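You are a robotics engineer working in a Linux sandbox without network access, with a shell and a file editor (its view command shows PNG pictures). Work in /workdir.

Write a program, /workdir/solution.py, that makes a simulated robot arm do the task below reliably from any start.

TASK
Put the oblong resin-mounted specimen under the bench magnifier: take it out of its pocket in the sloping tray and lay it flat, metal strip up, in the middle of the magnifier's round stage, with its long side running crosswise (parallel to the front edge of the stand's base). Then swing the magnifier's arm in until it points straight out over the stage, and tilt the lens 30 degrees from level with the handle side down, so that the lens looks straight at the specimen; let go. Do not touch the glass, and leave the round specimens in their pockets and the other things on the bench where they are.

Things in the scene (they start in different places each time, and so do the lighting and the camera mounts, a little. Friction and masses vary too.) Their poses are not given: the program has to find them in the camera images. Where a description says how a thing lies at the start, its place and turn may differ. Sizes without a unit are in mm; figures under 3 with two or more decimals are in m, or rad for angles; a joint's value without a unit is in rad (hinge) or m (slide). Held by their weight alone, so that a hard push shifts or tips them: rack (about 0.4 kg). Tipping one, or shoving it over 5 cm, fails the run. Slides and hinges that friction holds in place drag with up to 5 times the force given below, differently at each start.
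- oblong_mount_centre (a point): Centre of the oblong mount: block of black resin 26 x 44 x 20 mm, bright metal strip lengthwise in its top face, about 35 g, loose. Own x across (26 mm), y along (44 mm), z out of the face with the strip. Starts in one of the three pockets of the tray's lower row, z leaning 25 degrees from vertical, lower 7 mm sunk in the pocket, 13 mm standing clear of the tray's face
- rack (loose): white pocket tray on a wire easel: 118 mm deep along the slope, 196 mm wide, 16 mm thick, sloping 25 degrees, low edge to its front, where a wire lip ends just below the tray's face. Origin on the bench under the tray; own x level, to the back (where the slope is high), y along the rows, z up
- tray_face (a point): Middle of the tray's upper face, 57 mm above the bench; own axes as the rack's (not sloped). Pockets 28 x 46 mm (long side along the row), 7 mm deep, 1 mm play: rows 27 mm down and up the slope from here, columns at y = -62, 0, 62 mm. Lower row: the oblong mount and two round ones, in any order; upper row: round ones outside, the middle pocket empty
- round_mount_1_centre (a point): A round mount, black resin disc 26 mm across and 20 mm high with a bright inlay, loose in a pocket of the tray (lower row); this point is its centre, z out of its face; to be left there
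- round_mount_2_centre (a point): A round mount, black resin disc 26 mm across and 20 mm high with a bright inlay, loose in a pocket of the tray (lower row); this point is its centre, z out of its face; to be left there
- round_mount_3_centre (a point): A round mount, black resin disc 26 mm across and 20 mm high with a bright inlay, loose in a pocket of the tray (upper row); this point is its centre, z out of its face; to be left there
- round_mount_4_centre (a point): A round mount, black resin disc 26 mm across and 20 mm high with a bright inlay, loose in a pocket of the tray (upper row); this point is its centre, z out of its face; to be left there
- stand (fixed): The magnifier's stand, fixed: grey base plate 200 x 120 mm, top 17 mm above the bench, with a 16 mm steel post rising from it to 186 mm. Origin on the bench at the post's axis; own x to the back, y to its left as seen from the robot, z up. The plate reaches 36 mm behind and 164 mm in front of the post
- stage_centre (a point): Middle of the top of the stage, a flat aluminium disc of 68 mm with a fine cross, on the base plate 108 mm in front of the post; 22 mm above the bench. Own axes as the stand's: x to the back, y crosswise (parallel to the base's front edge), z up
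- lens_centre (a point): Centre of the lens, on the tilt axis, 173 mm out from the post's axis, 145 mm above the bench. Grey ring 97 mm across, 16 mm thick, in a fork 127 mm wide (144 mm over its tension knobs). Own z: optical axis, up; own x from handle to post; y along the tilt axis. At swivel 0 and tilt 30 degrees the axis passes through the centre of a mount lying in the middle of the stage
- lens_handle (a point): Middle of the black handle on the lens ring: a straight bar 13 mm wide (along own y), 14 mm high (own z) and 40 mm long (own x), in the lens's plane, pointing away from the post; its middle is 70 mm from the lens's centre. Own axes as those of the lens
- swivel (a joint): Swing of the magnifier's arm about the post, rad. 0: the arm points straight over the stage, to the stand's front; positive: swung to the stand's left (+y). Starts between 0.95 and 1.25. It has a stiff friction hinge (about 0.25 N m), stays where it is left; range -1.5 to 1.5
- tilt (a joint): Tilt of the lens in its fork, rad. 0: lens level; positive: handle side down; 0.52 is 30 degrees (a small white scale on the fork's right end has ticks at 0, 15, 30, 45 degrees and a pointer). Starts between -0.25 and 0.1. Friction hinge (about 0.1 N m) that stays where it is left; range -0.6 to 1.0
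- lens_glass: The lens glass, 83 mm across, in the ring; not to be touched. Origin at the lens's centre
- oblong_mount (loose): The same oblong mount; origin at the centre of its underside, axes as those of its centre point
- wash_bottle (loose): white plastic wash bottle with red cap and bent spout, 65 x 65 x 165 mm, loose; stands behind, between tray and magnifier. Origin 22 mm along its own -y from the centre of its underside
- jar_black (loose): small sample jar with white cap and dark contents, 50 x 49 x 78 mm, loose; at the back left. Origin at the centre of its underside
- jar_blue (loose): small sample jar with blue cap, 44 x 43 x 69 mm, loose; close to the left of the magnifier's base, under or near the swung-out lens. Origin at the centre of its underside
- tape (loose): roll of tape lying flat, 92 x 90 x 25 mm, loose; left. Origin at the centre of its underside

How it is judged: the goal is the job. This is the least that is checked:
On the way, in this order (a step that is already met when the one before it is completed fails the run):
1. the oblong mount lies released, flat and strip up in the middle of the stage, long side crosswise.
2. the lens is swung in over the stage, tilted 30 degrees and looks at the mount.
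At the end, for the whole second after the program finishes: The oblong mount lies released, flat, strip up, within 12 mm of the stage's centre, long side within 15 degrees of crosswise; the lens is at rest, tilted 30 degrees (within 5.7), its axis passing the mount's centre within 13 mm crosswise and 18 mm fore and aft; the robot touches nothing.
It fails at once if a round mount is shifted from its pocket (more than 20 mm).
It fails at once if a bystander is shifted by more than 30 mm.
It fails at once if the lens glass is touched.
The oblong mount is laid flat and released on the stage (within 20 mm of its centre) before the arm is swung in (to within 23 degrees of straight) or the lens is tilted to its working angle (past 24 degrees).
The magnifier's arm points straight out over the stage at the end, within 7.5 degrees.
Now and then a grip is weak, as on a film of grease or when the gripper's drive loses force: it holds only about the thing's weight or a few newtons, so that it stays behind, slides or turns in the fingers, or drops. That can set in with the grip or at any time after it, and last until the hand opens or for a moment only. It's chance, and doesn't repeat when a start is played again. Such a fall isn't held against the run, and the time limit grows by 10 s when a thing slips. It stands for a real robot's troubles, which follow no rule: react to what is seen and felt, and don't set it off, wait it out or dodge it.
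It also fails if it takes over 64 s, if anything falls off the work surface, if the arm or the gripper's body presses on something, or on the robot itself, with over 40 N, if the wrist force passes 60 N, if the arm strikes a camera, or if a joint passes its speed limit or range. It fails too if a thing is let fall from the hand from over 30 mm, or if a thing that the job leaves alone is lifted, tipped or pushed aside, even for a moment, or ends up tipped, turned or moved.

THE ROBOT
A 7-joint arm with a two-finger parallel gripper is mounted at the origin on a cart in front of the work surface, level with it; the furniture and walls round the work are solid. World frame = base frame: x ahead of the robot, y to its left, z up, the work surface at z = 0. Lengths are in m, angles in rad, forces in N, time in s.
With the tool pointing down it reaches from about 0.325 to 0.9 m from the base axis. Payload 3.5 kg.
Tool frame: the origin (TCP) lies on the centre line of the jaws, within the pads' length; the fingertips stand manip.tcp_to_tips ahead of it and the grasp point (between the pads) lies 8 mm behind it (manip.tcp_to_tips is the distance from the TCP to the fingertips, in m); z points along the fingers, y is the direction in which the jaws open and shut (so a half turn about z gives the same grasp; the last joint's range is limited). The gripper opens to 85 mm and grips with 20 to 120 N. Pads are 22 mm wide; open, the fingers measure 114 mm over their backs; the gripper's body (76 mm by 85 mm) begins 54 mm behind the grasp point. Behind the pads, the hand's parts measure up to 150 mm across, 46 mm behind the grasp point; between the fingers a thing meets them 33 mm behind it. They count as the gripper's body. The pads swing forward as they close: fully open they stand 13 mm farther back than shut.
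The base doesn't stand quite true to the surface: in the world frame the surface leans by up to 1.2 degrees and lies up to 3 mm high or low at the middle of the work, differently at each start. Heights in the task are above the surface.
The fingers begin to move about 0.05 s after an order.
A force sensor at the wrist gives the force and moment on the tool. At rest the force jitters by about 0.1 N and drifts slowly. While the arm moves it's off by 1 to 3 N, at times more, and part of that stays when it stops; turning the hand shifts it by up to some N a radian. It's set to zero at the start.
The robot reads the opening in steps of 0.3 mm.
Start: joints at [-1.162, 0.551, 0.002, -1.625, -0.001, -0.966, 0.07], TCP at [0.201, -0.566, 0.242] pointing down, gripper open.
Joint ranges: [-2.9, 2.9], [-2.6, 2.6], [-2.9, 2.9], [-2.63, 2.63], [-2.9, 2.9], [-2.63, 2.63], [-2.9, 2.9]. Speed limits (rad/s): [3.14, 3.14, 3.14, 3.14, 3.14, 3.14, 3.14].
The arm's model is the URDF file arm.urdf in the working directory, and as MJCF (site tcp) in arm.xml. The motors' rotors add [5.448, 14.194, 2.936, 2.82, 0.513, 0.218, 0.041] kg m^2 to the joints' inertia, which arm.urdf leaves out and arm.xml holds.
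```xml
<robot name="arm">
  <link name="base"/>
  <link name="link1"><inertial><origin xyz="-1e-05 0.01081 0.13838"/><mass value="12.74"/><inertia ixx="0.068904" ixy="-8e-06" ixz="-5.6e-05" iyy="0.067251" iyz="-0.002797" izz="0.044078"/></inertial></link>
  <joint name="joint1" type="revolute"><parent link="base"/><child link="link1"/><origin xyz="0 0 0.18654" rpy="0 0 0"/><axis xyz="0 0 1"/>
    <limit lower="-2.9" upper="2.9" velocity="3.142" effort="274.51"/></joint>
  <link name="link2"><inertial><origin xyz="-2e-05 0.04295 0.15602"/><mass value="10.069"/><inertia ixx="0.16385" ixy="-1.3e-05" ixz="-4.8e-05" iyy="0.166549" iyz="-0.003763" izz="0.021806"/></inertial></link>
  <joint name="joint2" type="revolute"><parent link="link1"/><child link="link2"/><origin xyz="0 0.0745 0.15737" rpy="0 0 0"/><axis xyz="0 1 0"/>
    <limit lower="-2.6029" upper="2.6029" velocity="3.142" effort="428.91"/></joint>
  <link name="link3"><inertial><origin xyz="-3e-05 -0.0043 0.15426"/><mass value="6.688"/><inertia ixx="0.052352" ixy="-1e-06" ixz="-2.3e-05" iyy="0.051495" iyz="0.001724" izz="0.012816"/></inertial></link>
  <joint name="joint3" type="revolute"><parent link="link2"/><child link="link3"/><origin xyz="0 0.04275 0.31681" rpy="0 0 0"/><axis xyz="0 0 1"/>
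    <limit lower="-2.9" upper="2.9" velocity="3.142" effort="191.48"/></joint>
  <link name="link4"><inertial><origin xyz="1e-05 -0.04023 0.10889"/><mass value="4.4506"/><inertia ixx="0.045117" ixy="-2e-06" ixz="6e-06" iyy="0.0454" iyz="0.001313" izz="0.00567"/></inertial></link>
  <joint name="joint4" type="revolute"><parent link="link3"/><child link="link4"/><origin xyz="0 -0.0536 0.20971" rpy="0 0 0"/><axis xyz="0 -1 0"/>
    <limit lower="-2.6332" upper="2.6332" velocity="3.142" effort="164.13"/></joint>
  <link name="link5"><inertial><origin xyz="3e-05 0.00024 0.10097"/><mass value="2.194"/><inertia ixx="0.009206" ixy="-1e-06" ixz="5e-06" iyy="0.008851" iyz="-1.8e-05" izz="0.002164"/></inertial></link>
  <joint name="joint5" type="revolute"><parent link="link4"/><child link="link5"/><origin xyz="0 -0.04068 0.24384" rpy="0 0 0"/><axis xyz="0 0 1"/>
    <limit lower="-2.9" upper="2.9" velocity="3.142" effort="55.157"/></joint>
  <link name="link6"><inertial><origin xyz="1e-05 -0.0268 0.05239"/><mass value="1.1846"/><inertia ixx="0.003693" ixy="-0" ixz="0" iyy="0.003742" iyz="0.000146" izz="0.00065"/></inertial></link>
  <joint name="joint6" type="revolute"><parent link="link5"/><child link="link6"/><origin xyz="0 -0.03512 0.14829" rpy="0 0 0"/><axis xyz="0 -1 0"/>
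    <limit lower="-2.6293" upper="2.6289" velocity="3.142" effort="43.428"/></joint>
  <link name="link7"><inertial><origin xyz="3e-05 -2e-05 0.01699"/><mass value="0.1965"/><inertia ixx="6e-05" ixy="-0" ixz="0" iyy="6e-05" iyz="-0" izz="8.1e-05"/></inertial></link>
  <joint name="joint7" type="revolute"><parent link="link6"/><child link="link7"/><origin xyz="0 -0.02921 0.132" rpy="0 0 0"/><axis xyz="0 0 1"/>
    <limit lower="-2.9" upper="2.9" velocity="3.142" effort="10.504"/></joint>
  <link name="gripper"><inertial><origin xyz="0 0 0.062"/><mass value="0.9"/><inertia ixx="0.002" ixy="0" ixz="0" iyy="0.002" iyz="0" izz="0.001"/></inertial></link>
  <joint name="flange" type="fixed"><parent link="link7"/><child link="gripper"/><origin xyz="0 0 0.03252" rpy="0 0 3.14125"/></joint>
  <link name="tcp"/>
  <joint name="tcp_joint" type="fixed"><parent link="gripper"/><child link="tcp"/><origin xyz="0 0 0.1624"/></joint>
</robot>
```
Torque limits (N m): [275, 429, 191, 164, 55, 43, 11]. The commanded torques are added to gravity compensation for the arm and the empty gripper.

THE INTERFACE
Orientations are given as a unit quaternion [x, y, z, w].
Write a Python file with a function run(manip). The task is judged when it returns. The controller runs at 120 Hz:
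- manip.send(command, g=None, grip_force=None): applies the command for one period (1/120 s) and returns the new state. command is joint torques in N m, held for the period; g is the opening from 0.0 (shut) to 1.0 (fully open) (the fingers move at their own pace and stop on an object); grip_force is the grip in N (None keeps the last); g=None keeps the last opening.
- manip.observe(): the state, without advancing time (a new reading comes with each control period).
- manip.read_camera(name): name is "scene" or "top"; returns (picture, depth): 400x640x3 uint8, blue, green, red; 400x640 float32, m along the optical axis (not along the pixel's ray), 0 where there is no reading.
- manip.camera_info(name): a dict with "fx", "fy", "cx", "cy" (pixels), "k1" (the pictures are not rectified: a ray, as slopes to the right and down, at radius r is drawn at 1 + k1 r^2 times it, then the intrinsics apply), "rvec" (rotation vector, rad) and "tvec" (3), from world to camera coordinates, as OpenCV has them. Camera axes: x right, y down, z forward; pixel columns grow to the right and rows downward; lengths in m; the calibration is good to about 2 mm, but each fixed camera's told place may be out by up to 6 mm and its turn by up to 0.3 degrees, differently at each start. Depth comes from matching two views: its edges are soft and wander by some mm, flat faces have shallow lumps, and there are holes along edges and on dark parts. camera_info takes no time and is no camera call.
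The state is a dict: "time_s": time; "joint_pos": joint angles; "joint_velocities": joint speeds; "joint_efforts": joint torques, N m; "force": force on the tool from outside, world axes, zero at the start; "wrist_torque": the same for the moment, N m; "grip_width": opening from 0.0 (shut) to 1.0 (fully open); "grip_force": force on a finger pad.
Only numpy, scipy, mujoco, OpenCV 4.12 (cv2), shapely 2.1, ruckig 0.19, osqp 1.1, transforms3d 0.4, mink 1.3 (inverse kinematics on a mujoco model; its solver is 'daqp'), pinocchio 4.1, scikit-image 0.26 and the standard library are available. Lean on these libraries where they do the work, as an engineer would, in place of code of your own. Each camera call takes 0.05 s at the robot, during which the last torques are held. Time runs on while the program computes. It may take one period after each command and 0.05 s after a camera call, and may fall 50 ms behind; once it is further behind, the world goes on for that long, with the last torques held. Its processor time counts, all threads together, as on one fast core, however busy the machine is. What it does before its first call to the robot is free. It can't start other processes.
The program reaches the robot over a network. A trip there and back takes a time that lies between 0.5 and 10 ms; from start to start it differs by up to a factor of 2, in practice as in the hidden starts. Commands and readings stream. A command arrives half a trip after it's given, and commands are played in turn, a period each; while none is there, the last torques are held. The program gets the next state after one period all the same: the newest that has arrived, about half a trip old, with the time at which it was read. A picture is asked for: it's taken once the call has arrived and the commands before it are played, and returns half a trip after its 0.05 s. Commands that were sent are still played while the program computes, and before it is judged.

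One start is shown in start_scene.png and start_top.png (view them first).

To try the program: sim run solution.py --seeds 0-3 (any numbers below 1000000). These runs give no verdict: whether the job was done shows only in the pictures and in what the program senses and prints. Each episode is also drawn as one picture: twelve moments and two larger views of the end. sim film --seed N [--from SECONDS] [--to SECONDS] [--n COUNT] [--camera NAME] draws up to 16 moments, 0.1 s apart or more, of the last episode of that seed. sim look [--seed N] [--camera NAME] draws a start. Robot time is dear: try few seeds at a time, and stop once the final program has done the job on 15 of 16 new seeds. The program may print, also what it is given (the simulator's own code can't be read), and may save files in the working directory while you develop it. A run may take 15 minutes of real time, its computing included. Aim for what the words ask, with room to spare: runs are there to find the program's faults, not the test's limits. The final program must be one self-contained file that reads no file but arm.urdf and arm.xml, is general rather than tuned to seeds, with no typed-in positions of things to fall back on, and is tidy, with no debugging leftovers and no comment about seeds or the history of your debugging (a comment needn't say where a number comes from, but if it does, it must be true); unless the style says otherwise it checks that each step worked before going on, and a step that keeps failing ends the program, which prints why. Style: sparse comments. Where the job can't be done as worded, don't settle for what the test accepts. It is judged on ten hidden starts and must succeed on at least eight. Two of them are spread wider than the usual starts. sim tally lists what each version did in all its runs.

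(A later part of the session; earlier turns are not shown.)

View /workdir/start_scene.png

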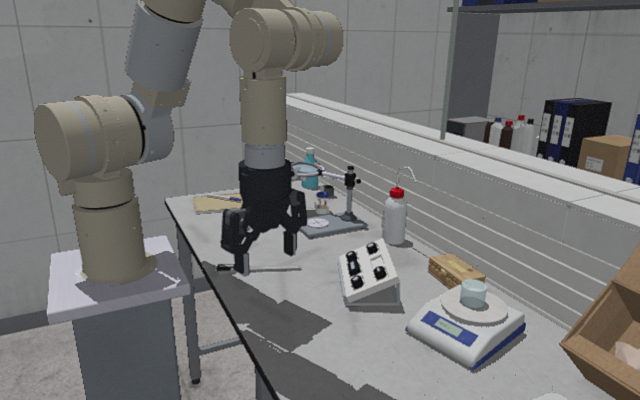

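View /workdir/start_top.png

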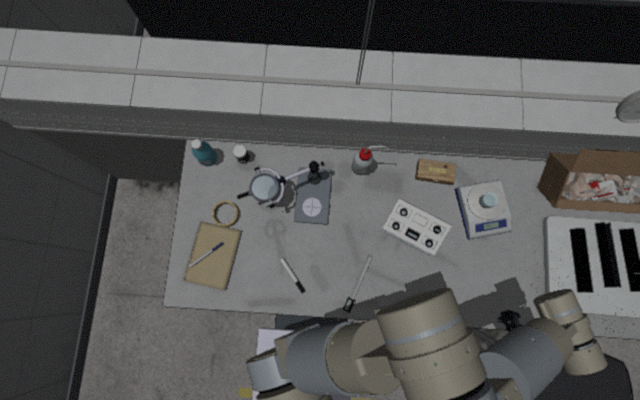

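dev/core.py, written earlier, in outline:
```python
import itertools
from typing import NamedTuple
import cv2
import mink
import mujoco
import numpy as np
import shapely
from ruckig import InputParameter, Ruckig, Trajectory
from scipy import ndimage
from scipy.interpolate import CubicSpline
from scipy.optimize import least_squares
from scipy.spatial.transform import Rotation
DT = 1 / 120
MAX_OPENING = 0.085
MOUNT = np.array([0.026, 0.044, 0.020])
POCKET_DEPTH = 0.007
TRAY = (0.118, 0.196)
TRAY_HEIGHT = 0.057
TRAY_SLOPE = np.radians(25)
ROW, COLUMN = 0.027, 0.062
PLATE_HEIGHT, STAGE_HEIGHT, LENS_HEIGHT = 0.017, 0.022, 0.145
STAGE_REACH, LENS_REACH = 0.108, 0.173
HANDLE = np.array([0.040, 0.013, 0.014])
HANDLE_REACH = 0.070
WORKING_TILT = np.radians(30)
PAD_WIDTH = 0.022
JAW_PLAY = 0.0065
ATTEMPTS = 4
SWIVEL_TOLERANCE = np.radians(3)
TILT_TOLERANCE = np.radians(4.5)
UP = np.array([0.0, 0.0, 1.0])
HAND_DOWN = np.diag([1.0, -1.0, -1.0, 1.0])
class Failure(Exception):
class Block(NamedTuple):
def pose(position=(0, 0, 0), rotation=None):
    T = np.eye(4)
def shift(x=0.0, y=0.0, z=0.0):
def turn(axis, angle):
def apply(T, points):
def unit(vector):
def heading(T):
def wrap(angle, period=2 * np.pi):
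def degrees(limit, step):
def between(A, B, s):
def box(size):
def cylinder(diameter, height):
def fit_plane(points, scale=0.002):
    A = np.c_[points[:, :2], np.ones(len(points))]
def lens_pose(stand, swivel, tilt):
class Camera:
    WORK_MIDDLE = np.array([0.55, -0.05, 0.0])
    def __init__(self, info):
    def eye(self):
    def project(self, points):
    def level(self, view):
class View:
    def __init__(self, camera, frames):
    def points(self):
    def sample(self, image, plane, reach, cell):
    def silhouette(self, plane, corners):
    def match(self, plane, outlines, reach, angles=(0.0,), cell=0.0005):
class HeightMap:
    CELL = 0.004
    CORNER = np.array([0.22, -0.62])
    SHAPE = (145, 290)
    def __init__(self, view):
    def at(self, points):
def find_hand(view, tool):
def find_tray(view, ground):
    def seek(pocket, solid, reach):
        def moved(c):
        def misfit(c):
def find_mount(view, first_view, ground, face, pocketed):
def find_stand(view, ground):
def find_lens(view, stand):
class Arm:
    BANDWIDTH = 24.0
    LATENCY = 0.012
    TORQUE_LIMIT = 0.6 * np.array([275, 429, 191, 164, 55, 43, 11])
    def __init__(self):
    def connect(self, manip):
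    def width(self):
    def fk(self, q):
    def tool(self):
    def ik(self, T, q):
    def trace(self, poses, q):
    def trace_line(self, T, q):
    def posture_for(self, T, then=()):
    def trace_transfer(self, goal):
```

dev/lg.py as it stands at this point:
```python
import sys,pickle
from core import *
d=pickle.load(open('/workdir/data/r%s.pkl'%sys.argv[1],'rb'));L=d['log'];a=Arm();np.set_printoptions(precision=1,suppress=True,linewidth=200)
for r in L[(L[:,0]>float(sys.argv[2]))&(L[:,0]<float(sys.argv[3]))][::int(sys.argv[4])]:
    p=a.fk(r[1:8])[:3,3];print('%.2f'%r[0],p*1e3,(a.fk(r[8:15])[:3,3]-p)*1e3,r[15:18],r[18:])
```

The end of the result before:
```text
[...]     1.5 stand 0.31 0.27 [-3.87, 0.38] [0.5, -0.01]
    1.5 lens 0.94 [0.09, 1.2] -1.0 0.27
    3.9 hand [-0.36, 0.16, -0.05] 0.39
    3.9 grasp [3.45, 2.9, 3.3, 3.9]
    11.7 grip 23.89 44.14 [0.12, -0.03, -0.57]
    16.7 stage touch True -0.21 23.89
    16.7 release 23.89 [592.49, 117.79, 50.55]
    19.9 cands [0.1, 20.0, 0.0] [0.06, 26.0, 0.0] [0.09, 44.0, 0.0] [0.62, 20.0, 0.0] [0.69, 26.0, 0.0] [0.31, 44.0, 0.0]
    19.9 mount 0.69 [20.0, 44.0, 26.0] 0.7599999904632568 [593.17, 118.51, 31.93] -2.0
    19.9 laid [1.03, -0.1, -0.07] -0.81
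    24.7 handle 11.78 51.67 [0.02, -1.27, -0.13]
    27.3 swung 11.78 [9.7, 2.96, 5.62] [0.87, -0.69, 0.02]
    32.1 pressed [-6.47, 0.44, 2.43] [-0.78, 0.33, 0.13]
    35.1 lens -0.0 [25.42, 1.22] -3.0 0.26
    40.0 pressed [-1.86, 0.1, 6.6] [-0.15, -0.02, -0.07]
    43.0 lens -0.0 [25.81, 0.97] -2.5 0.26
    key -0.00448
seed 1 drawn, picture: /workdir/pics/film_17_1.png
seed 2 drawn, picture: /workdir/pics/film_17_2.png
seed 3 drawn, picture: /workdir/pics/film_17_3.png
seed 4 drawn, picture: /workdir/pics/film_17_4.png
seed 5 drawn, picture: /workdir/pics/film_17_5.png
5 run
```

```bash
cd /workdir; cat > dev/ev.py <<'E'
import sys,pickle
from core import *
import core
core.DBG=lambda *a:None
def load(key):
    d=pickle.load(open('/workdir/data/r%s.pkl'%key,'rb'));cam=Camera(d['info']['top'])
    V=[View(cam,[(c.astype('f4'),np.nan_to_num(z))]) for t,c,z in d['views']];cam.level(V[0]);return d,cam,V
def scene_tilt(d):
    c=Camera(d['info']['scene']);c.pose=np.linalg.inv(d['bench'])@c.pose;v=View(c,[(d['scene'].astype('f4'),np.ones((400,640)))])
    L=lens_pose(d['stand'],0,0);z=unit(c.eye-L[:3,3]);x=unit(np.cross(UP,z));pl=pose(L[:3,3],np.c_[x,np.cross(z,x),z]);best=[]
    for t in np.arange(20,41,.5):
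        T=np.linalg.inv(pl)@lens_pose(d['stand'],0,np.radians(t))
        bar=v.silhouette(pl,apply(T,box(HANDLE)-(HANDLE_REACH,0,0))).buffer(-.001)
        knob=v.silhouette(pl,apply(T@shift(y=-.067)@turn('x',np.pi/2),cylinder(.018,.01)))
        ring=v.silhouette(pl,apply(T,cylinder(.097,.016)))
        p,s=v.match(pl,[(bar,1),(knob,1),(ring,1)],.014,cell=.0007);best.append((s,t,p))
    s,t,p=max(best,key=lambda b:b[0]);T=shift(*(p-pl)[:3,3])@lens_pose(d['stand'],0,np.radians(t))
    u0=c.project(L[:3,3]).astype(int);im=cv2.resize(np.clip(v.colour[u0[1]-30:u0[1]+50,u0[0]-45:u0[0]+55]*1.5,0,255).astype('u1'),None,fx=6,fy=6,interpolation=cv2.INTER_CUBIC)
    for u in c.project(apply(T,np.r_[box(HANDLE)-(HANDLE_REACH,0,0),cylinder(.097,.016)[1::4],[[0,-.072,0]]])): cv2.circle(im,tuple(np.rint((u-u0+(45,30))*6+2.5).astype(int).tolist()),1,(0,0,255),-1)
    return t,s,im
if __name__=='__main__':
    ims=[]
    for key in sys.argv[1:]:
        d,cam,V=load(key);t,s,im=scene_tilt(d);ims.append(im)
        print(key,'scene tilt',t,round(s,2),'top',np.degrees(find_lens(V[-1],d['stand'])).round(1))
    ims+=[0*im]*(-len(ims)%3)
    cv2.imwrite('/workdir/pics/a.png',np.vstack([np.hstack(ims[i:i+3]) for i in range(0,len(ims),3)]))
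E
K="-0.00744 -0.01681 -0.00731 -0.01486 0.01029 -0.00448"; python dev/ev.py $K
cat > dev/v.py <<'E'
from ev import *
for key in sys.argv[1:]:
    d,cam,V=load(key);g=d['stand']@shift(-STAGE_REACH,0,.032);v=V[2];print(key)
    for ins in(0,.001,.0015,.002,.0025,.003):
        p,s=v.match(g,[(v.silhouette(g,box(MOUNT)).buffer(-ins),1)],.005,degrees(8,1));e=np.linalg.inv(g)@p
        g2=g@shift(z=.003);s2=v.match(g2,[(v.silhouette(g2,box(MOUNT[[2,1,0]])).buffer(-ins),1)],.005,degrees(8,1))[1]
        print('  ',ins,round(s,3),round(s2,3),(e[:2,3]*1e3).round(1),np.degrees(heading(e)).round())
E
python dev/v.py $K; python dev/lg.py -0.01486 10.3 16.2 12
```

View /workdir/pics/a.png

```text
-0.00744 scene tilt 26.5 0.26 top [-0.3 30.6]
-0.01681 scene tilt 34.0 0.33 top [ 0.4 32.1]
-0.00731 scene tilt 29.5 0.3 top [-0.3 28.4]
-0.01486 scene tilt 25.5 0.35 top [ 0. 31.]
0.01029 scene tilt 26.0 0.29 top [ 0.1 31.7]
-0.00448 scene tilt 25.5 0.3 top [-0.3 25.8]
-0.00744
   0 0.667 0.77 [ 1.  -2.5] -1.0
   0.001 0.742 0.766 [ 0.5 -2.5] -1.0
   0.0015 0.762 0.733 [ 1.  -2.5] -1.0
   0.002 0.767 0.658 [ 1.  -2.5] 0.0
   0.0025 0.756 0.559 [ 1.  -2.5] 0.0
   0.003 0.726 0.387 [ 1.  -2.5] 0.0
-0.01681
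   0 0.679 0.724 [0. 1.] 0.0
   0.001 0.743 0.665 [0. 1.] 0.0
   0.0015 0.756 0.609 [0. 1.] 2.0
   0.002 0.744 0.49 [0. 1.] -1.0
   0.0025 0.73 0.334 [0. 1.] 3.0
   0.003 0.682 0.28 [0. 1.] -1.0
-0.00731
   0 0.611 0.697 [0.5 0. ] 0.0
   0.001 0.659 0.671 [0.5 0. ] -2.0
   0.0015 0.667 0.627 [0.5 0.5] 0.0
   0.002 0.646 0.526 [0.5 0.5] 0.0
   0.0025 0.615 0.412 [0.5 1. ] -2.0
   0.003 0.567 0.242 [0.5 1.5] -2.0
-0.01486
   0 0.604 0.652 [-1.  0.] 0.0
   0.001 0.659 0.608 [-1.  0.] 0.0
   0.0015 0.672 0.558 [-1.  0.] 0.0
   0.002 0.662 0.461 [-1.  0.] 0.0
   0.0025 0.628 0.353 [-1.  0.] 0.0
   0.003 0.577 0.218 [-0.5  0. ] 0.0
0.01029
   0 0.611 0.697 [ 1.  -0.5] -1.0
   0.001 0.692 0.724 [ 1.  -0.5] 1.0
   0.0015 0.71 0.71 [ 1.  -0.5] -1.0
   0.002 0.729 0.653 [ 1.  -0.5] -3.0
   0.0025 0.724 0.58 [ 1.  -0.5] -3.0
   0.003 0.709 0.439 [ 1.  -0.5] 1.0
-0.00448
   0 0.616 0.689 [1. 0.] 0.0
   0.001 0.685 0.704 [1. 0.] 0.0
   0.0015 0.711 0.682 [1. 0.] 0.0
   0.002 0.713 0.627 [1. 0.] 1.0
   0.0025 0.699 0.539 [1. 0.] 0.0
   0.003 0.677 0.421 [1.5 0. ] 1.0
10.31 [ 566.4 -271.3   53.8] [-0.1  0.1 -0.1] [-0.  -0.3 -0.3] [24.5 45.4  0. ]
10.41 [ 566.4 -271.3   53.8] [-0.1  0.  -0.1] [ 0.1 -0.2 -0.7] [24.5 45.4  0. ]
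10.51 [ 565.3 -271.5   56.9] [-0.3  0.4 -0.6] [-0.3  0.2 -0.5] [24.5 45.4  0. ]
10.61 [ 562.7 -271.2   62.6] [-0.3  0.5 -0.9] [ 0.2 -0.7 -0.5] [24.5 45.4  0. ]
10.71 [ 559.6 -270.3   67.4] [ 0.2  0.1 -0.4] [ 0.5  0.  -0.8] [24.5 45.4  0. ]
10.81 [ 557.9 -270.1   71.6] [-0.1  0.1 -0.4] [-0.3  0.1  0.4] [24.5 45.4  0. ]
10.91 [ 557.4 -269.7   71.1] [ 0.2 -0.3  0.5] [-0.  -0.1 -0.7] [25.5 11.5  0. ]
11.01 [ 557.6 -269.8   72.4] [ 0.  -0.1 -0.2] [ 0.6 -0.1 -1. ] [25.8  3.8  0. ]
11.11 [ 557.1 -269.4   79.1] [ 0.5 -0.5 -0.5] [-0.6 -0.  -2. ] [25.8  3.7  0. ]
11.21 [ 558.3 -269.4   95.8] [-0.6 -0.5 -2. ] [0.8 0.5 0.3] [25.8  3.7  0. ]
11.31 [ 557.7 -269.8  112.4] [-0.1 -0.1 -1.3] [ 0.   0.2 -0.5] [25.8  3.7  0. ]
11.41 [ 557.7 -269.8  123.2] [-0.1 -0.1 -0.6] [0.3 0.2 0.7] [25.8  3.7  0. ]
11.51 [ 557.1 -269.8  124.6] [ 0.5 -0.2  0.6] [-0.3 -0.  -0.7] [25.8  3.7  0. ]
11.61 [ 557.6 -269.8  125.3] [ 0.  -0.2 -0. ] [ 0.2 -0.1 -0.4] [25.8  3.7  0. ]
11.71 [ 556.7 -267.5  125.8] [-0.2  0.1 -0.3] [ 0.6 -1.2 -0.3] [25.8  3.7  0. ]
11.81 [ 550.  -252.9  126.8] [ 0.3 -1.6 -0.4] [-0.6 -1.1 -1.5] [25.8  3.6  0. ]
11.91 [ 536.5 -225.3  128.2] [ 1.  -2.7 -0.4] [ 1.6 -1.9  0.2] [25.8  3.7  0. ]
12.01 [ 518.3 -187.7  129.7] [ 1.4 -3.4 -0.3] [ 0.9 -0.8 -1.9] [25.8  3.7  0. ]
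12.11 [ 499.8 -144.6  130.4] [ 1.3 -3.7 -0.1] [-1.  -0.3  0.6] [25.8  3.7  0. ]
12.21 [ 487.8 -102.9  129.9] [ 0.8 -3.4  0.3] [-1.8 -0.2  0.9] [25.8  3.6  0. ]
12.31 [487.4 -67.6 128.9] [-0.1 -2.7  0.1] [-2.1  1.2  0.8] [25.8  3.7  0. ]
12.41 [496.3 -40.5 127.3] [-0.7 -2.1  0.4] [ 0.5  0.9 -0.3] [25.8  3.6  0. ]
12.51 [508.5 -22.  126.3] [-0.8 -1.2  0.1] [ 0.6  0.6 -0. ] [25.8  3.6  0. ]
12.61 [518.6 -10.1 125.5] [-0.5 -0.7  0. ] [ 0.8  0.6 -0.7] [25.8  3.6  0. ]
12.71 [523.9  -5.1 125.3] [-0.1  0.  -0.2] [ 0.8  1.1 -0.4] [25.8  3.6  0. ]
12.81 [524.7  -4.5 125.2] [ 0.2  0.5 -0.2] [ 0.  -0.  -0.3] [25.8  3.6  0. ]
12.91 [524.6  -4.3 125.1] [ 0.2  0.4 -0.1] [ 0.1  0.1 -0.4] [25.8  3.6  0. ]
13.01 [524.3  -4.4 122.5] [ 0.5  0.4 -0. ] [0.2 0.1 1. ] [25.8  3.6  0. ]
13.11 [524.   -4.1 109.3] [0.9 0.1 1.5] [-0.4 -0.2  0.1] [25.8  3.6  0. ]
13.21 [524.3  -3.4  90.1] [ 0.5 -0.6  1.9] [-0.8  0.6 -0.7] [25.8  3.6  0. ]
13.31 [524.7  -3.5  72.8] [ 0.2 -0.5  1.4] [-0.7 -0.7 -1.3] [25.8  3.6  0. ]
13.41 [525.   -3.8  64.5] [-0.2 -0.1  0.2] [-0.  -0.4 -1.2] [25.8  3.6  0. ]
13.51 [525.3  -3.9  63.6] [-0.5 -0.1 -0.4] [ 0.3  0.1 -0.3] [25.8  3.6  0. ]
13.61 [524.9  -3.9  62.9] [-0.  -0.   0.2] [-0.1 -0.1 -0.5] [25.8  3.6  0. ]
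13.71 [524.7  -3.9  59.8] [ 0.1 -0.1  0.5] [-0.1 -0.1 -0.4] [25.8  3.6  0. ]
13.81 [524.7  -3.9  55.9] [ 0.1 -0.   0.4] [-0.4 -0.5 -0. ] [25.8  3.6  0. ]
13.91 [524.8  -4.   51.9] [0.  0.  0.4] [ 0.3 -0.1 -0.7] [25.8  3.6  0. ]
14.01 [524.9  -4.   47.9] [-0.   0.1  0.3] [-0.3 -0.1 -0.1] [25.8  3.6  0. ]
14.11 [524.8  -3.9  44. ] [ 0.  -0.   0.3] [-0.3  0.3 -0.9] [25.8  3.6  0. ]
14.21 [525.   -4.1  43.3] [-0.1  0.1 -0.1] [-0.2 -0.2 -0.2] [25.8  3.6  0. ]
14.31 [524.9  -3.9  43.2] [-0.  -0.1  0. ] [ 0.2  0.2 -0.7] [25.8  3.6  0. ]
14.41 [524.9  -4.   43.1] [-0.1  0.1 -0. ] [ 0.3 -0.2 -0.2] [25.8  3.6  0. ]
14.51 [524.7  -4.   41.9] [ 0.1 -0.   0.2] [-0.1  0.3 -0.6] [25.8  3.6  0. ]
14.61 [524.9  -3.9  41.2] [-0. -0.  0.] [ 0.  -0.1 -0.3] [25.8  3.6  0. ]
14.71 [524.8  -3.9  40.2] [ 0.  -0.   0.1] [-0.2  0.1 -0.5] [25.8  3.6  0. ]
14.81 [524.9  -3.9  39.4] [-0.  -0.   0.1] [ 0.  -0.1 -0.3] [25.8  3.6  0. ]
14.91 [524.9  -4.   38.5] [-0.   0.   0.1] [-0.2 -0.1  0.2] [25.8  3.8  0. ]
15.01 [524.9  -4.   37.6] [-0.   0.   0.1] [-0.1 -0.3  0.1] [25.8  3.9  0. ]
15.11 [524.9  -4.   36.7] [-0.   0.   0.1] [ 0.1 -0.   0.4] [25.8  4.   0. ]
15.21 [524.9  -3.9  35.8] [-0.1 -0.   0.1] [-0.1  0.1  0.2] [25.8  3.7  0. ]
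15.31 [524.9  -4.   34.9] [-0.1  0.   0. ] [ 0.  -0.1  0.2] [25.8  3.7  0. ]
15.41 [524.9  -3.9  34. ] [-0.  -0.   0.1] [0.2 0.1 0.3] [25.8  3.7  0. ]
15.51 [524.9  -3.9  33.1] [-0.  -0.1  0.1] [ 0.5 -0.1  0.1] [25.8  3.7  0. ]
15.61 [524.9  -4.   32.2] [-0.   0.   0.1] [0.2 0.1 0.1] [25.8  3.7  0. ]
15.71 [524.8  -4.   31.3] [0.1 0.  0.1] [ 0.6 -0.1  0.2] [25.8  3.7  0. ]
15.81 [525.1  -4.   31. ] [-0.3 -0.  -0. ] [ 1.3 -0.   0.3] [25.5 22.9 39. ]
15.91 [524.7  -4.1  30.7] [0.1 0.1 0.2] [ 0.2 -0.1 -0.2] [38.2  0.  39. ]
16.01 [524.7  -4.   30.7] [0.1 0.  0.2] [ 0.1 -0.1 -0.2] [38.9  0.  39. ]
16.11 [524.7  -4.1  30.8] [0.  0.  0.2] [ 0.  -0.1 -0.4] [38.9  0.  39. ]
```

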